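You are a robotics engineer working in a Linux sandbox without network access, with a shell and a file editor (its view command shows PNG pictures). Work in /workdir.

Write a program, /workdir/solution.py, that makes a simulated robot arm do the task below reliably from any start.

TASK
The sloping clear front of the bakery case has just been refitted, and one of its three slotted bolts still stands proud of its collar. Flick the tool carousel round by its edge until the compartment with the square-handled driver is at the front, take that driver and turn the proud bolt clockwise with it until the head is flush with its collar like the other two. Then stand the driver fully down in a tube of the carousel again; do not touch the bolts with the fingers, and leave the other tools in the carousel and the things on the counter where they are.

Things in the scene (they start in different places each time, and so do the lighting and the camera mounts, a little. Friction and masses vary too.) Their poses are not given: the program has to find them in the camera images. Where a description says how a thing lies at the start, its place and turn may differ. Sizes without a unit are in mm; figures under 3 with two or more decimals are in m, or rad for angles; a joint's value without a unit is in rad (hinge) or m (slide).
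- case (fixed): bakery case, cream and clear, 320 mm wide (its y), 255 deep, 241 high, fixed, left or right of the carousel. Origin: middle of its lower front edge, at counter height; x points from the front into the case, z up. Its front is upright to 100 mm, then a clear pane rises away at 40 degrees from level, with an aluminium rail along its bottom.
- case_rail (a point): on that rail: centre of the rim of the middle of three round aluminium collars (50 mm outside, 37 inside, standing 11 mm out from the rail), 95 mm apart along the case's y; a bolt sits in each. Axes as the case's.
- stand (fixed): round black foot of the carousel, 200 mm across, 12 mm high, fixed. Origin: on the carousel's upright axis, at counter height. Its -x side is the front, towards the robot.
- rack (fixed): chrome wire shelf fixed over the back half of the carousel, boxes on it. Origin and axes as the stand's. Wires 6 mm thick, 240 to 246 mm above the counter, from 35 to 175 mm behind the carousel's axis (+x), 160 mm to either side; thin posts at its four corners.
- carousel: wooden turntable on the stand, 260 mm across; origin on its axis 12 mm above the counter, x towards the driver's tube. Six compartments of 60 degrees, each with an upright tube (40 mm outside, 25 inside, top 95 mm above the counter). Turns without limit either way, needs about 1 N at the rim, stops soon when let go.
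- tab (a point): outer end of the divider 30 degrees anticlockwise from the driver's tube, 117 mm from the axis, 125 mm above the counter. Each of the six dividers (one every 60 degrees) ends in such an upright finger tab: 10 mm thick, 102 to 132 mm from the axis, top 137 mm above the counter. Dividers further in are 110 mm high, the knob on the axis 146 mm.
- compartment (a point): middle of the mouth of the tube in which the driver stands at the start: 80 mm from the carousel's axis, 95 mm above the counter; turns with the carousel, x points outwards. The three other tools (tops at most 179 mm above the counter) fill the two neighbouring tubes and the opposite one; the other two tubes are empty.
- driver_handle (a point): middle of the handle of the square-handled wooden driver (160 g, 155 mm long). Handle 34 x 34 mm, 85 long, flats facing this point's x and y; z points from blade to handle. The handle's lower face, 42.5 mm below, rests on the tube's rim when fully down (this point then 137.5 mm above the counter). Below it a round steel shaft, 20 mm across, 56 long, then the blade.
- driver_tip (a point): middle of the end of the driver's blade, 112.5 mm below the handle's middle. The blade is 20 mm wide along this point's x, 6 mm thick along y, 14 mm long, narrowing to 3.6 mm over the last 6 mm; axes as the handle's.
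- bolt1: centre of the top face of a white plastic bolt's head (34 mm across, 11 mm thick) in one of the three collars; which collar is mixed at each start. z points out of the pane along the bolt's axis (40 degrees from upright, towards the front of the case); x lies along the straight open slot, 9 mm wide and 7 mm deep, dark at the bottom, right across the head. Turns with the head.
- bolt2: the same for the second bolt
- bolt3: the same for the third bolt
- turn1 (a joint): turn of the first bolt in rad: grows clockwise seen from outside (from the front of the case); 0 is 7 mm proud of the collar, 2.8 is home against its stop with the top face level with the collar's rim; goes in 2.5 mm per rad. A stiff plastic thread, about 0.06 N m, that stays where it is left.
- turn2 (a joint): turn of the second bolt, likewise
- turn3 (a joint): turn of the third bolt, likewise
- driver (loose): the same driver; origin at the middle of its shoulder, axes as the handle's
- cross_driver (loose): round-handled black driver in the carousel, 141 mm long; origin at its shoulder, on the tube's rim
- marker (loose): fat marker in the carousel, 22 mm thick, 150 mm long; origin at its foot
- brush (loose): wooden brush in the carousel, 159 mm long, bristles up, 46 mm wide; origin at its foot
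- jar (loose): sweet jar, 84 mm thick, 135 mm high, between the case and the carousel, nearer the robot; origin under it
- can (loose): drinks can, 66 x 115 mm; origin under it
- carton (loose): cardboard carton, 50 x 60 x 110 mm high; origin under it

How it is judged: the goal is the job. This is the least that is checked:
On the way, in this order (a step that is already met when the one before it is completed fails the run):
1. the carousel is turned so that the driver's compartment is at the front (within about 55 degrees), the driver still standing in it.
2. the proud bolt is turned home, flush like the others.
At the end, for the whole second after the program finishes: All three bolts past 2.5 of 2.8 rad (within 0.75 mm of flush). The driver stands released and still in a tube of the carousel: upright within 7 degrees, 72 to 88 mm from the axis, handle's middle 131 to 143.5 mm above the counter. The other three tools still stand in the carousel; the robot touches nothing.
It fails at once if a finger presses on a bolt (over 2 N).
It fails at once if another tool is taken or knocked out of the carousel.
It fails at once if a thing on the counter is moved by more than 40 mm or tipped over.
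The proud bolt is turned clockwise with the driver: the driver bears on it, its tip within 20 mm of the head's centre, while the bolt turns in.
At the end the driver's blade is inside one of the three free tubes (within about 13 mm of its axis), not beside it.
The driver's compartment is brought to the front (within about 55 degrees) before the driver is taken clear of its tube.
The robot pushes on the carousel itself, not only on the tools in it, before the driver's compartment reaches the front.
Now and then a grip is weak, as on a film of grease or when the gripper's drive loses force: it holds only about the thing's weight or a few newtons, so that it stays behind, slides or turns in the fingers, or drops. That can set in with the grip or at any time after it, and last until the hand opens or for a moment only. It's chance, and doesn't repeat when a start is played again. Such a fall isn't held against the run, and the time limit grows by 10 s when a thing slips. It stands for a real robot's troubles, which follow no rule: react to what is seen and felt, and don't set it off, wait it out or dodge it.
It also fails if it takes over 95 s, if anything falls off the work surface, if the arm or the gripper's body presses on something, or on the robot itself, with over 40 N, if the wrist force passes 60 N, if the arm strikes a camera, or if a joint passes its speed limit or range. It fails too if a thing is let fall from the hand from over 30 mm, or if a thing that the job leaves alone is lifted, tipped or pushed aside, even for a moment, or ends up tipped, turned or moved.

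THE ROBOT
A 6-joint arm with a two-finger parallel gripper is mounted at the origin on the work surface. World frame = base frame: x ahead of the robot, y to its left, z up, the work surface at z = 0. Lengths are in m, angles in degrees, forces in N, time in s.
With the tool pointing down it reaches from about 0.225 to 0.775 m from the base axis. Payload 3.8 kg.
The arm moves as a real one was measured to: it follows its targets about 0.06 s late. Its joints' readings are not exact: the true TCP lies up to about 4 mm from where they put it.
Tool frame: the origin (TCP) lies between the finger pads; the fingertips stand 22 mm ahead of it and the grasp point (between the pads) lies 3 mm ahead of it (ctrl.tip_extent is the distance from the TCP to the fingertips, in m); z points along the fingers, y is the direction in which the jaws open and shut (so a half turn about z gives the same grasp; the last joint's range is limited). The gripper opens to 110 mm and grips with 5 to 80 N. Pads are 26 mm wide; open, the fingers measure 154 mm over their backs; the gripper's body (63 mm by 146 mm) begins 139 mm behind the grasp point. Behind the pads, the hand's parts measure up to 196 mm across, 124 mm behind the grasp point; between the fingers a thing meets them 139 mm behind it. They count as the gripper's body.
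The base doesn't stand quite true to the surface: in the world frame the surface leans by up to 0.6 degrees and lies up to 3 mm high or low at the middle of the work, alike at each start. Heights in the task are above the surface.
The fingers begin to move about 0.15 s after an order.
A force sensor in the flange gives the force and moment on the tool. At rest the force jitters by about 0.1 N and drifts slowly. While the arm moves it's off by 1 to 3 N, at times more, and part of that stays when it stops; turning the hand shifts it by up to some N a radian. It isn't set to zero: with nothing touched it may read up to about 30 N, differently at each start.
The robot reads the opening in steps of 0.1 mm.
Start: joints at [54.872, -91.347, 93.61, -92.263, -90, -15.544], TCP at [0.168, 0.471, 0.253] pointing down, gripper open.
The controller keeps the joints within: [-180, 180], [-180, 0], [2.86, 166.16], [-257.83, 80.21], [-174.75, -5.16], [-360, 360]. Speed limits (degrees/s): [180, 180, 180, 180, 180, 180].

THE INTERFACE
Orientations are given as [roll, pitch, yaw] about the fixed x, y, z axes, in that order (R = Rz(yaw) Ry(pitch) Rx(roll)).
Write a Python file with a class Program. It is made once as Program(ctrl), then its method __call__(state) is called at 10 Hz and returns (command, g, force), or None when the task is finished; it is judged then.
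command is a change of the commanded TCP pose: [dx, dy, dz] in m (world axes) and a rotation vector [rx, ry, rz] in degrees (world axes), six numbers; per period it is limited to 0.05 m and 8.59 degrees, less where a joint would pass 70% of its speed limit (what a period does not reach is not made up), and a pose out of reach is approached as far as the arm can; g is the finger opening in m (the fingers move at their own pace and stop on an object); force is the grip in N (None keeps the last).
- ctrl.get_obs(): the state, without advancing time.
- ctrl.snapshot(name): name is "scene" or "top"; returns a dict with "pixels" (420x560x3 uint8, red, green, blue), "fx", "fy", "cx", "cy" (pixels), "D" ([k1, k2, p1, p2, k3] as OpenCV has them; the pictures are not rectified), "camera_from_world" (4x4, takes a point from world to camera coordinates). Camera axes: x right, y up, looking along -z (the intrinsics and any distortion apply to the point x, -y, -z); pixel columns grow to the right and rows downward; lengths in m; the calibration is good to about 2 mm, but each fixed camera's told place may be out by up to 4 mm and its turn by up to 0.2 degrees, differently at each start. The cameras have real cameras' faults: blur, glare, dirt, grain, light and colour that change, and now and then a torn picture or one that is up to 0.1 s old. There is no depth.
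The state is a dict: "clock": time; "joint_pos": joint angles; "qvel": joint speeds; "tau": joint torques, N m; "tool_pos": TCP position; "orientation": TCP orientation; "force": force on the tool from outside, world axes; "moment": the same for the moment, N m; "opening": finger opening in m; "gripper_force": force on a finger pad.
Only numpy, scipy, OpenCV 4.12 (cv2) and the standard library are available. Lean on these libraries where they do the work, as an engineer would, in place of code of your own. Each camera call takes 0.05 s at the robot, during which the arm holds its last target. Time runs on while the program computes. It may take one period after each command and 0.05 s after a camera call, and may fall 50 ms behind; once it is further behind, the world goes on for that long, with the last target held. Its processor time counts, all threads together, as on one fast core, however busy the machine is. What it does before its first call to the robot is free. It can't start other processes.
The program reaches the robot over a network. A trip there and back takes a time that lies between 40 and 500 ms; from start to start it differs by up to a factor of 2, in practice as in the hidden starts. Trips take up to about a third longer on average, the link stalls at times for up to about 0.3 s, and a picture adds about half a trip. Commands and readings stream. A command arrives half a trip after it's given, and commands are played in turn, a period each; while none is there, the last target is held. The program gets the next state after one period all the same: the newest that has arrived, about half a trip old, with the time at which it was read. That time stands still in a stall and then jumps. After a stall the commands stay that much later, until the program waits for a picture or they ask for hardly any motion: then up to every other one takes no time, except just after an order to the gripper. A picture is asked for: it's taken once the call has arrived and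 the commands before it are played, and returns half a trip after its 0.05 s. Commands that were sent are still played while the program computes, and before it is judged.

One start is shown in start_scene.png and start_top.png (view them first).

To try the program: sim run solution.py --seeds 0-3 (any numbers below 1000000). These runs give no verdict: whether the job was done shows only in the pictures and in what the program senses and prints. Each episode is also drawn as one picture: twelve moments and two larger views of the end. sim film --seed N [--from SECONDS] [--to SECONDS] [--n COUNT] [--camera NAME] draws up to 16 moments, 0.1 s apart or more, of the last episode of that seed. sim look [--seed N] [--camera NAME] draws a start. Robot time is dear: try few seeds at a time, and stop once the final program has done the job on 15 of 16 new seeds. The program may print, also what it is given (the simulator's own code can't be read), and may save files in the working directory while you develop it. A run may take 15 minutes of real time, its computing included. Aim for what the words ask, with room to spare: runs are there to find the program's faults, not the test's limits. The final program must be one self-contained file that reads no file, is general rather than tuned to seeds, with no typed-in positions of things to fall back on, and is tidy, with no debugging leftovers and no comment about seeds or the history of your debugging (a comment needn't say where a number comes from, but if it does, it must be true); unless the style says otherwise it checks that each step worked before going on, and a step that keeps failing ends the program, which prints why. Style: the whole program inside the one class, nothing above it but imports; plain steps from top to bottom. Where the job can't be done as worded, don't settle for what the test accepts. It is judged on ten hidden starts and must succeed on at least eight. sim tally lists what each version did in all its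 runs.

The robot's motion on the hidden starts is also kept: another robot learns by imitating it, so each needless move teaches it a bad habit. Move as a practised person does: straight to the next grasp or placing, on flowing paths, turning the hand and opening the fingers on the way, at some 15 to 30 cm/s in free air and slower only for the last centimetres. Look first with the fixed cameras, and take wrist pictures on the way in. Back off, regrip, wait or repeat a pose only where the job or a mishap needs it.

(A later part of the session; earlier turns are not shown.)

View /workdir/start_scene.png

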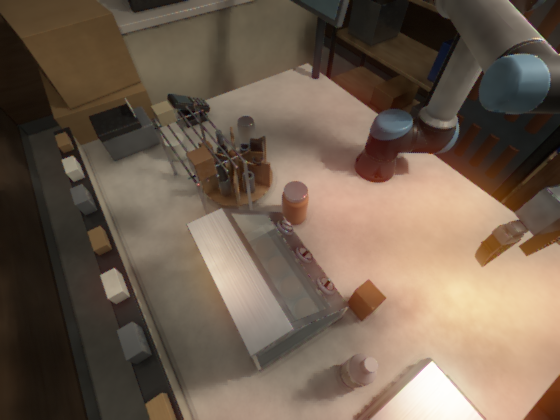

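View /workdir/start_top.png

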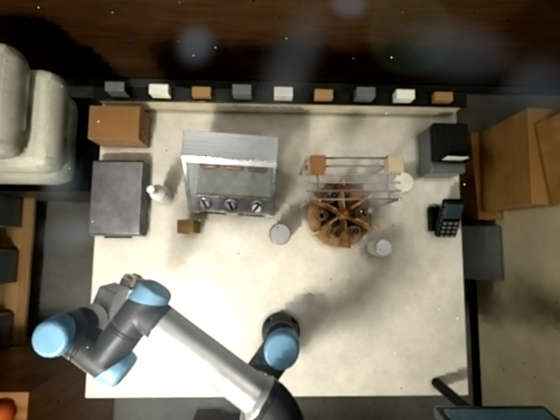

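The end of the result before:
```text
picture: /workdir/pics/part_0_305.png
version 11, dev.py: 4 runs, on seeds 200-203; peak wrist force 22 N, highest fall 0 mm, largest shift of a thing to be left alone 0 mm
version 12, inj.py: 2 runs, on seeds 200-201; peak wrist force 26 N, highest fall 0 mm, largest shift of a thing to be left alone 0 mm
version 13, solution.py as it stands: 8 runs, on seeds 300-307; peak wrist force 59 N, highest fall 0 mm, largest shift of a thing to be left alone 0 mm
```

```bash
cd /workdir && cat solution.py hooks.py > dev.py; sim run dev.py --seeds 303,305,306 || sim run dev.py --seeds 305-306; cat replay.py | head -60; ls
```

```text
seed 303: ran (34.87 s, 2.88 s of it while the program computed)
  peaks (forces smoothed over 0.04 s; joint_speed as a share of its limit): {'wrist_N': 13.63, 'joint_speed': 0.55}
  printed:
    0.0 find_carousel 0.64s [ 0.5217 -0.2623] [328.4  -2.5] 
    0.0 find_bolts 0.55s [0.5103 0.29   0.134 ] 0.081
    8.0 check_carousel 0.33s [180.5  -2.5] [181.   -2.5] [-0.0009  0.0002] -45.383 True
    14.5 find_tip 0.64s [-2.8 -2.6 -0.9] [  2.5 119.2] -0.2 cross True False open 31.6
    16.7 find_tip 0.38s [-3.3 -3.3  1.2] [ -0.4 121.9] 0.0 cross True False open 31.6
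    24.6 find_tip 0.78s [-3.4 -2.6  1.6] [  3.8 120.5] 1.6 cross True False open 31.6
    24.6 check_bolt 0.03s 2.772
    33.1 check_carousel 0.33s [181.   -2.5] [181.3  -2.5] [0.0008 0.0004] 40.2615 True
    Done: the bolt is flush and the driver stands in its tube.
    log k3507
seed 305: stopped at 104.18 s: the force at the wrist passed 60 N (104.18 s, 6.08 s of it while the program computed)
  peaks (forces smoothed over 0.04 s; joint_speed as a share of its limit): {'wrist_N': 60.11, 'joint_speed': 0.6}
  printed:
    0.0 find_carousel 0.62s [ 0.5036 -0.1137] [350.1   0.9] 
    0.0 find_bolts 0.55s [0.559 0.238 0.134] 0.3307
    10.4 check_carousel 0.34s [180.9   0.9] [178.5   0.9] [ 0.001  -0.0001] -27.698 True
    16.7 find_tip 1.24s [ 2.3  2.7 -3. ] [  4.9 105.7] 0.8 cross True False open 33.2
    19.2 find_tip 0.84s [ 0.6  3.1 -1.6] [  4.9 114.8] 0.3 cross False False open 33.2
    26.9 find_tip 0.46s [1.3 3.6 0. ] [  4.9 112.3] 0.5 cross True False open 33.2
    26.9 check_bolt 0.04s 0.3577
    34.1 find_tip 0.60s [1.6 3.8 0.2] [  5.  110.6] 0.5 cross True False open 33.2
    34.1 check_bolt 0.02s 0.3644
    41.6 find_tip 0.58s [ 1.6  3.7 -0.7] [  5.2 109.5] 0.5 cross True False open 33.1
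    41.6 check_bolt 0.03s 0.4197
    49.5 check_carousel 0.18s [178.5   0.9] [178.3   0.9] [0.0028 0.0037] -24.2712 True
    54.2 find_tip 0.63s [ 0.4  2.6 -1.4] [  2.4 109.2] -0.5 cross True False open 32.5
    56.6 find_tip 0.48s [ 0.3  3.3 -0.3] [  3.1 114.5] -0.8 cross False False open 32.5
    64.0 find_tip 0.40s [0.5 3.6 0.4] [  3.1 111.9] -0.6 cross True False open 32.5
    64.0 check_bolt 0.03s 0.428
    71.1 find_tip 0.54s [0.1 3.6 0.1] [  2.8 112.2] -0.2 cross True False open 32.5
    71.1 check_bolt 0.04s 0.4432
    78.2 find_tip 0.57s [ 0.1  3.6 -0.2] [  2.7 110.7] -0.2 cross True False open 32.5
    78.2 check_bolt 0.04s 0.4647
    85.5 check_carousel 0.25s [178.3   0.9] [178.4   0.9] [0.0023 0.0028] -24.8352 True
    90.3 find_tip 0.58s [ 0.   2.3 -2.4] [  2.2 110.2] -1.0 cross True False open 31.4
    92.5 find_tip 0.40s [-0.9  3.6 -0.1] [  3.2 113.9] -0.6 cross True False open 31.4
    log k6218
    99.6 find_tip 0.38s [-1.5  3.3  1.5] [  3.2 110.7] -0.7 cross False False open 31.4
    99.6 check_bolt 0.02s 0.4687
seed 306: ran (33.41 s, 2.52 s of it while the program computed)
  peaks (forces smoothed over 0.04 s; joint_speed as a share of its limit): {'wrist_N': 16.61, 'joint_speed': 0.57}
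  printed:
    0.0 find_carousel 0.78s [ 0.4899 -0.1832] [226.8   4.6] 
    0.0 find_bolts 0.49s [0.4773 0.3345 0.134 ] 0.7061
    6.2 check_carousel 0.34s [184.6   4.6] [304.6   4.6] [0.0009 0.    ] -22.9916 True
    10.2 check_carousel 0.24s [187.6   4.6] [188.    4.6] [-0.0003  0.001 ] -19.9499 True
    16.6 find_tip 0.67s [-1.1 -2.8 -3.7] [ -0.  112.9] -0.8 cross False False open 33.1
    23.6 find_tip 0.51s [-3.7 -1.9  0.5] [ -1.9 117.3] 0.6 cross False False open 32.9
    23.6 check_bolt 0.03s 2.802
    31.7 check_carousel 0.23s [188.    4.6] [188.5   4.6] [0.0002 0.0034] -14.1628 True
    Done: the bolt is flush and the driver stands in its tube.
    log k9343
seed 303 drawn, picture: /workdir/pics/film_107_303.png
seed 305 drawn, picture: /workdir/pics/film_107_305.png
seed 306 drawn, picture: /workdir/pics/film_107_306.png
3 run
import sys, importlib, time
from util import *
np.set_printoptions(suppress=True,linewidth=200,precision=4)
import solution
class Fake:
    tip_extent=.022
    def __init__(s,shots): s.shots=list(shots)
    def snapshot(s,n):
        for i,(m,o,_) in enumerate(s.shots):
            if m==n: s.last=getattr(s,'last',{}); s.last[n]=o; return s.shots.pop(i)[1]
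        return s.last[n]
def overlay(P,cut,shapes,size=480):
    (u0,v0),(w,h)=cut['corner'],cut['size']
    im=cut['pixels'][v0:v0+h,u0:u0+w].astype(np.float32); im=im/np.percentile(im,99)*255
    im[~cut['mask']]*=.5
    sc=max(1,int(size/max(w,h))); im=cv2.resize(im,None,fx=sc,fy=sc,interpolation=cv2.INTER_CUBIC)
    lb=P.paint(cut,shapes,sc)
    e=(lb!=np.roll(lb,1,0))|(lb!=np.roll(lb,1,1)); im[e]=im[e]*.5+np.array([0,130,130])
    o=np.zeros((size,size,3)); o[:im.shape[0],:im.shape[1]]=im[:size,:size]; return o
def start(name):
    L=pickle.load(open(f'runs/{name}.pkl','rb'))
    P=solution.Program(Fake([s for s in L['shots'] if s[2]==0])); P.state=L['rows'][0]; P.pos,P.rot=P.measured_pose()
    f=P.fit
    def fit(cuts,model,*a,**k):
        r=f(cuts,model,*a,**k); P.lastfit=(cuts,model,r); return r
    P.fit=fit
    return L,P
def at(L,P,i):
    P.ctrl=Fake([s for s in L['shots'] if s[2]==i]); P.state=L['rows'][i]; P.pos,P.rot=L['rows'][i-1]['pos'],L['rows'][i-1]['rot']
def shown(P,size=480):
    cuts,model,r=P.lastfit
    return [overlay(P,c,model(r,c),size) for c in cuts]
data
dev.py
go.sh
grab.py
hand.pkl
hand.py
hooks.py
inj.py
inject.py
keys.json
p1.py
p2.py
p3.py
pics
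r1.py
r2.py
r3.py
r4.py
r5.py
r6.py
r7.py
replay.py
rows.py
runs
s.png
shots.py
solution.py
start_scene.png
start_top.png
t.png
t1.py
t2.png
t2.py
tl.py
util.py
vis.py
```

```bash
cd /workdir && cat rows.py util.py r7.py; python rows.py k6218 19 27
```

```text
import sys,pickle,numpy as np
from scipy.spatial.transform import Rotation as Ro
np.set_printoptions(suppress=True,linewidth=200)
L=pickle.load(open(f'runs/{sys.argv[1]}.pkl','rb')); a,b=map(float,sys.argv[2:4]); z=None
for r in L['rows']:
    if a<=r['clock']<=b:
        R=Ro.from_euler('xyz',r['orientation'],degrees=True).as_matrix()
        if z is None: z=r['force'],r['moment']
        print(f"{r['clock']:.1f}",(r['tool_pos']*1e3).round(1),((r['pos']-r['tool_pos'])*1e3).round(1),'j6',r['joint_pos'][5].round(1),'F',(r['force']-z[0]).round(1),'M',(r['moment']-z[1]).round(2),round(r['opening']*1e3,1),round(r['gripper_force']),r['where'][-22:])
import numpy as np, cv2, pickle
def load(k):
    o=pickle.load(open(f'data/g{k}.pkl','rb'))
    return {n:[s for m,s in o if m==n] for n in ('top','scene')}
def proj(c,P):
    P=np.asarray(P,float); T=c['camera_from_world']; q=P@T[:3,:3].T+T[:3,3]
    x=q[...,0]/-q[...,2]; y=q[...,1]/q[...,2]; r=x*x+y*y; D=c['D']; f=1+D[0]*r+D[1]*r*r
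    return np.stack([c['fx']*x*f+c['cx'],c['fy']*y*f+c['cy']],-1)
def ortho(c,img,z,x0,x1,y0,y1,res=0.001):
    X,Y=np.meshgrid(np.arange(x1,x0,-res),np.arange(y1,y0,-res),indexing='ij')
    uv=proj(c,np.stack([X,Y,0*X+z],-1)).astype(np.float32)
    return cv2.remap(img,uv[...,0],uv[...,1],cv2.INTER_CUBIC)
def save(n,im): cv2.imwrite(n,np.ascontiguousarray(np.clip(im,0,255).astype(np.uint8)[...,::-1]))
def grid(L,n):
    L=list(L)
    while len(L)%n: L.append(L[0]*0)
    return np.vstack([np.hstack(L[i:i+n]) for i in range(0,len(L),n)])
from replay import *
from multiprocessing import Pool
A=np.radians(np.arange(-45,45,7.5))
def one(n):
    L,P=start(n); v=P.look(2); P.find_carousel(v); w0=P.wheel.copy()
    ev=[e for e in L['ev'] if e[0]=='check_carousel']; e=ev[0]
    g=[r for r in L['rows'] if r['where'].startswith('drive_bolt')][0]
    at(L,P,e[1]); P.wheel[2]=e[3]['wheel'][2]; P.check_carousel(); cuts,model,r=P.lastfit
    true=np.degrees(P.wrap(4*(np.arctan2(g['rot'][1,1],g['rot'][0,1])-P.wheel[2]))/4)
    o=f"{n} grasp {true:.0f} open {g['opening']*1e3:.1f} fit {np.degrees(r[2]):.0f}"
    for ch in ('light',):
      for c in cuts:
        (u,vv),(w,h)=c['corner'],c['size']; c=dict(c,image=c[ch][vv:vv+h,u:u+w],blur=.7)
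        C=np.array([P.misfit([c],model,[r[0],r[1],a]) for a in A]); o+=f" | {np.degrees(A[C.argmin()]):4.0f} {np.ptp(C):.2f}"
      o+='   ##'
    return o,shown(P,240)
R=Pool(4).map(one,'k7984 k2391 k5942 k8048 k8911 k5507 k1744 k7771 k4142 k1132 k8395 k220 k1723 k5588 k2638 k7308 k2969 k1973 k714'.split())
print('\n'.join(r[0] for r in R)); save('t.png',grid(sum([r[1] for r in R[:6]],[]),8))
19.1 [448.8 236.1 258.1] [ 0.3 -0.  -0.1] j6 -143.0 F [0. 0. 0.] M [0. 0. 0.] 33.2 68 drive_bolt/settle
19.1 [448.9 236.1 257.8] [0.2 0.  0.3] j6 -145.1 F [0.1 0.4 0.8] M [-0.01 -0.02 -0.01] 33.2 68 drive_bolt/settle
19.2 [449.  236.1 257.7] [ 2.   0.  -1.9] j6 -145.5 F [0.1 1.4 0.7] M [ 0.01 -0.03 -0.03] 33.2 68 e_bolt/find_slot/glide
20.1 [449.  236.1 257.7] [ 6.8 -0.1 -7.4] j6 -145.5 F [-0.2  1.5  0.6] M [-0.01  0.01 -0.03] 33.2 68 e_bolt/find_slot/glide
20.2 [450.5 236.1 256.1] [ 11.7  -0.2 -13.3] j6 -145.6 F [0.1 1.1 0.8] M [-0.01  0.04 -0.02] 33.2 68 e_bolt/find_slot/glide
20.3 [454.7 236.1 251.4] [ 13.9  -0.2 -16.1] j6 -145.8 F [-1.   0.6  0.4] M [-0.    0.02 -0.03] 33.2 68 e_bolt/find_slot/glide
20.4 [460.7 235.9 244.3] [ 11.4  -0.1 -13. ] j6 -146.0 F [-0.6  0.4  0.8] M [ 0.   -0.02 -0.04] 33.2 68 e_bolt/find_slot/glide
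20.5 [467.  235.9 236.8] [ 6.6 -0.  -7.4] j6 -146.3 F [ 2.1  1.1 -0.6] M [ 0.02 -0.08 -0.02] 33.2 68 e_bolt/find_slot/glide
20.6 [471.1 235.8 231.7] [ 2.8  0.1 -2.6] j6 -146.5 F [1.1 1.2 0.6] M [ 0.02 -0.06 -0.03] 33.2 68 e_bolt/find_slot/glide
20.7 [473.1 235.8 229.4] [ 0.9  0.  -0.3] j6 -146.6 F [0.5 1.1 0.1] M [ 0.01 -0.04 -0.04] 33.2 68 _bolt/find_slot/settle
20.8 [473.7 235.8 228.8] [ 0.8  0.1 -0.4] j6 -146.6 F [ 0.2  1.  -0.2] M [ 0.02 -0.01 -0.04] 33.2 68 e_bolt/find_slot/press
20.9 [473.8 235.8 228.6] [ 1.3  0.  -1. ] j6 -146.6 F [-0.3  1.3  0.3] M [ 0.02 -0.   -0.04] 33.2 68 e_bolt/find_slot/press
21.0 [474.2 235.9 228.2] [ 1.4  0.  -1.2] j6 -146.6 F [0.3 0.9 0. ] M [ 0.01  0.   -0.04] 33.2 68 e_bolt/find_slot/press
21.1 [474.8 235.9 227.5] [ 1.4  0.  -1.2] j6 -146.7 F [ 0.2  0.8 -0. ] M [ 0.01 -0.   -0.03] 33.2 68 e_bolt/find_slot/press
21.2 [475.4 235.9 226.8] [ 1.4  0.  -1.1] j6 -146.7 F [0.3 1.1 0.2] M [ 0.02 -0.01 -0.02] 33.2 68 e_bolt/find_slot/press
21.3 [475.9 235.9 226.1] [ 1.4  0.  -1.2] j6 -146.7 F [-0.   0.9  0.6] M [ 0.   -0.   -0.03] 33.2 68 e_bolt/find_slot/press
21.4 [476.5 235.9 225.7] [ 0.1 -0.   0.1] j6 -146.7 F [-10.1  -0.2   7.6] M [-0.39  1.09 -0.38] 33.2 68 e_bolt/find_slot/press
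21.5 [477.  235.9 225.4] [-0.6  0.3  0.8] j6 -146.8 F [-17.6  -0.7  13.9] M [-0.74  2.01 -0.66] 33.2 68 e_bolt/find_slot/glide
21.6 [476.6 236.  225.9] [-0.2  1.3  0.9] j6 -146.7 F [-8.6  0.1  7.2] M [-0.34  0.98 -0.33] 33.2 68 e_bolt/find_slot/glide
21.7 [476.3 236.2 226.2] [0.  2.1 1.2] j6 -146.7 F [-2.9  0.3  2.8] M [-0.27  0.31 -0.26] 33.2 68 e_bolt/find_slot/glide
21.8 [476.3 237.  226.5] [0.2 2.2 1.2] j6 -146.6 F [ 0.3  1.  -0.4] M [ 0.01 -0.01 -0.03] 33.2 68 e_bolt/find_slot/glide
21.9 [476.3 238.  226.9] [0.3 1.2 0.8] j6 -146.4 F [0.5 1.3 0.2] M [ 0.02 -0.01 -0.01] 33.2 68 e_bolt/find_slot/glide
22.0 [476.3 238.9 227.3] [0.2 0.3 0.4] j6 -146.3 F [0.4 1.2 0.4] M [ 0.06 -0.03  0.  ] 33.2 68 drive_bolt/find_slot
22.1 [476.4 239.2 227.4] [ 0.7  0.  -0.4] j6 -146.3 F [ 0.2  1.2 -0.2] M [ 0.02 -0.   -0.03] 33.2 68 e_bolt/find_slot/press
22.2 [476.4 239.2 227.4] [ 1.3  0.  -1. ] j6 -146.3 F [0.1 0.8 0.2] M [ 0.01  0.01 -0.03] 33.2 68 e_bolt/find_slot/press
22.3 [476.8 239.2 226.8] [ 1.4  0.  -1.2] j6 -146.3 F [-0.1  0.9  0.5] M [ 0.01  0.   -0.03] 33.2 68 e_bolt/find_slot/press
22.4 [477.4 239.2 226.5] [ 0.1 -0.   0.1] j6 -146.3 F [-9.6 -0.2  7.9] M [-0.39  1.03 -0.36] 33.2 68 e_bolt/find_slot/press
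22.5 [477.9 239.3 226.2] [-0.8 -0.4  0.6] j6 -146.4 F [-16.7  -1.8  13.5] M [-0.74  1.88 -0.67] 33.2 68 e_bolt/find_slot/glide
22.6 [477.5 239.3 226.6] [-1.  -1.9  0.2] j6 -146.3 F [-7.5  0.1  5.9] M [-0.24  0.7  -0.24] 33.2 68 e_bolt/find_slot/glide
22.7 [477.1 239.1 226.9] [-1.5 -3.7 -0.1] j6 -146.4 F [-0.8  2.2  2.2] M [ 0.3  -0.16  0.21] 33.2 68 e_bolt/find_slot/glide
22.8 [476.5 237.8 226.6] [-1.4 -4.3 -0.2] j6 -146.5 F [0.2 2.4 0. ] M [ 0.05 -0.03  0.  ] 33.2 68 e_bolt/find_slot/glide
22.9 [475.7 235.8 226.4] [-0.9 -3.2 -0.2] j6 -146.7 F [0.2 1.7 0.3] M [ 0.01 -0.   -0.03] 33.2 68 e_bolt/find_slot/glide
23.0 [475.1 233.9 226.2] [-0.2 -1.4  0. ] j6 -146.9 F [0.5 2.1 0.4] M [-0.01  0.01 -0.07] 33.2 68 e_bolt/find_slot/glide
23.1 [474.8 232.8 226. ] [ 0.1 -0.2  0.3] j6 -147.1 F [ 0.7  1.8 -0.4] M [-0.01  0.   -0.04] 33.2 68 drive_bolt/find_slot
23.2 [474.7 232.5 226. ] [ 0.7  0.  -0.4] j6 -147.1 F [ 1.2  2.1 -0.3] M [ 0.02 -0.02 -0.01] 33.2 68 e_bolt/find_slot/press
23.3 [474.7 232.5 225.9] [ 1.3  0.  -1. ] j6 -147.1 F [0.8 2.1 0. ] M [ 0.02 -0.   -0.01] 33.2 68 e_bolt/find_slot/press
23.4 [475.1 232.6 225.4] [ 1.4 -0.  -1.2] j6 -147.1 F [0.8 1.7 0.2] M [ 0.02  0.   -0.02] 33.2 68 e_bolt/find_slot/press
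23.5 [475.7 232.6 225. ] [ 0.1 -0.   0.1] j6 -147.1 F [-9.1  0.7  7.4] M [-0.32  1.07 -0.31] 33.2 68 e_bolt/find_slot/press
23.6 [476.2 232.7 224.7] [-0.6  0.2  0.7] j6 -147.2 F [-16.8  -0.2  12.8] M [-0.64  2.   -0.59] 33.2 68 e_bolt/find_slot/glide
23.7 [475.7 232.7 225.1] [-0.   1.7  1.1] j6 -147.1 F [-7.7  1.4  6.5] M [-0.22  0.86 -0.21] 33.2 68 e_bolt/find_slot/glide
23.8 [475.5 232.9 225.5] [0.6 4.1 1.6] j6 -147.1 F [-2.8  0.6  2.6] M [-0.27  0.28 -0.26] 33.2 68 e_bolt/find_slot/glide
23.9 [475.5 234.  225.8] [1.2 5.9 2.1] j6 -146.9 F [ 0.8  1.5 -0.6] M [-0.04  0.01 -0.07] 33.2 68 e_bolt/find_slot/glide
24.0 [475.8 236.4 226.5] [1.3 5.4 1.7] j6 -146.6 F [ 0.4  1.6 -0.2] M [-0.    0.01 -0.04] 33.2 68 e_bolt/find_slot/glide
24.1 [476.4 239.2 227.4] [1.  3.3 1.1] j6 -146.3 F [0.7 1.2 0.2] M [ 0.07 -0.02  0.01] 33.2 68 e_bolt/find_slot/glide
24.2 [476.9 241.4 227.9] [0.4 1.2 0.6] j6 -146.0 F [ 0.6  1.7 -0.1] M [ 0.08 -0.02  0.03] 33.2 68 e_bolt/find_slot/glide
24.3 [477.2 242.4 228.1] [0.2 0.1 0.3] j6 -145.9 F [ 0.4  1.5 -0.4] M [ 0.06 -0.01  0.02] 33.2 68 drive_bolt/find_slot
24.4 [477.2 242.5 228.1] [ 0.7  0.  -0.4] j6 -145.9 F [ 0.5  1.  -0.4] M [ 0.01 -0.   -0.03] 33.2 68 e_bolt/find_slot/press
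24.5 [477.3 242.5 228.1] [ 1.3  0.  -1.1] j6 -145.9 F [ 0.2  1.  -0.1] M [ 0.01 -0.01 -0.04] 33.2 68 e_bolt/find_slot/press
24.6 [477.7 242.5 227.6] [ 1.4 -0.  -1.2] j6 -145.9 F [ 0.2  1.2 -0.3] M [ 0.02 -0.01 -0.02] 33.2 68 e_bolt/find_slot/press
24.7 [478.3 242.5 227.2] [0.1 0.  0.1] j6 -146.0 F [-8.3 -0.3  7.3] M [-0.39  1.   -0.35] 33.2 68 e_bolt/find_slot/press
24.8 [478.8 242.6 226.9] [-0.8 -0.4  0.6] j6 -146.0 F [-14.1  -1.1  12.8] M [-0.51  1.3  -0.48] 33.2 68 e_bolt/find_slot/glide
24.9 [478.4 242.6 227.4] [-1.1 -1.9  0.2] j6 -146.0 F [-6.2  0.4  6.2] M [-0.2   0.53 -0.22] 33.2 68 e_bolt/find_slot/glide
25.0 [478.  242.4 227.6] [-1.7 -4.3 -0.2] j6 -146.0 F [-0.3  1.9  2. ] M [ 0.2  -0.2   0.14] 33.2 68 e_bolt/find_slot/glide
25.1 [477.3 241.1 227.3] [-2.  -6.6 -0.6] j6 -146.1 F [ 0.5  2.  -0.2] M [ 0.07 -0.02  0.01] 33.2 68 e_bolt/find_slot/glide
25.2 [476.4 238.7 227. ] [-1.8 -7.1 -1. ] j6 -146.4 F [ 0.6  2.3 -0. ] M [ 0.07 -0.01  0.02] 33.2 68 e_bolt/find_slot/glide
25.3 [475.4 235.3 226.4] [-1.3 -5.5 -0.8] j6 -146.8 F [ 1.   1.  -0.2] M [ 0.    0.01 -0.05] 33.2 68 e_bolt/find_slot/glide
25.4 [474.6 232.2 225.9] [-0.6 -3.  -0.4] j6 -147.1 F [ 1.   1.6 -0.2] M [-0.02  0.01 -0.06] 33.2 68 e_bolt/find_slot/glide
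25.5 [474.1 230.2 225.5] [-0.1 -1.   0. ] j6 -147.4 F [ 0.8  1.4 -0.1] M [-0.03 -0.01 -0.06] 33.2 68 drive_bolt/find_slot
25.6 [473.9 229.3 225.2] [ 0.7 -0.1 -0.4] j6 -147.5 F [0.9 1.8 0.2] M [-0.01 -0.01 -0.05] 33.2 68 e_bolt/find_slot/press
25.7 [473.9 229.2 225.2] [ 1.3  0.1 -1.1] j6 -147.5 F [0.9 1.7 0.5] M [ 0.02  0.01 -0.01] 33.2 68 e_bolt/find_slot/press
25.8 [474.3 229.3 224.7] [ 1.4  0.  -1.2] j6 -147.5 F [0.2 1.8 0. ] M [ 0.02 -0.   -0.02] 33.2 68 e_bolt/find_slot/press
25.9 [474.9 229.3 224.3] [ 0.1 -0.1  0.1] j6 -147.5 F [-9.2  0.6  7.6] M [-0.29  1.01 -0.31] 33.2 68 e_bolt/find_slot/press
26.0 [475.4 229.4 224. ] [-1.1 -0.1  1.2] j6 -147.6 F [-16.1  -0.5  12.5] M [-0.58  1.91 -0.54] 33.2 68 drive_bolt/glide
26.1 [474.9 229.3 224.3] [-2.8 -0.1  3.5] j6 -147.5 F [-8.8  0.2  6.4] M [-0.31  1.06 -0.29] 33.2 68 drive_bolt/glide
26.2 [474.2 229.3 224.9] [-7.5 -0.1  9.3] j6 -147.5 F [ 1.6  1.5 -0.8] M [ 0.02 -0.02 -0.01] 33.2 68 drive_bolt/glide
26.3 [472.3 229.2 226.9] [-14.2  -0.1  17.4] j6 -147.4 F [ 2.   1.9 -1.6] M [ 0.02 -0.08 -0.02] 33.2 68 drive_bolt/glide
26.4 [467.6 229.1 232.3] [-20.   -0.1  24.7] j6 -147.2 F [ 1.5  1.3 -0.8] M [ 0.02 -0.07 -0.02] 33.2 68 drive_bolt/glide
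26.5 [459.9 229.1 241.6] [-20.7  -0.1  25.4] j6 -146.9 F [ 1.8  2.2 -1. ] M [ 0.02 -0.04 -0.03] 33.2 68 drive_bolt/glide
26.6 [449.9 229.1 253.6] [-15.5  -0.1  19. ] j6 -146.4 F [-0.2  0.1  1.2] M [ 0.01  0.06 -0.04] 33.2 68 drive_bolt/glide
26.7 [441.1 229.1 264.5] [-7.9 -0.1  9.6] j6 -146.0 F [-0.3  0.9  0.6] M [ 0.02  0.06 -0.03] 33.2 68 drive_bolt/glide
26.8 [435.5 229.  271.3] [-2.3 -0.1  2.9] j6 -145.7 F [-1.1  1.6  0.4] M [ 0.02  0.07 -0.03] 33.2 68 drive_bolt/settle
26.9 [433.4 229.1 273.8] [ 1.7  0.3 -1.8] j6 -145.6 F [ 0.1  1.2 -0.4] M [ 0.03  0.01 -0.02] 33.2 68 e_bolt/find_slot/glide
```

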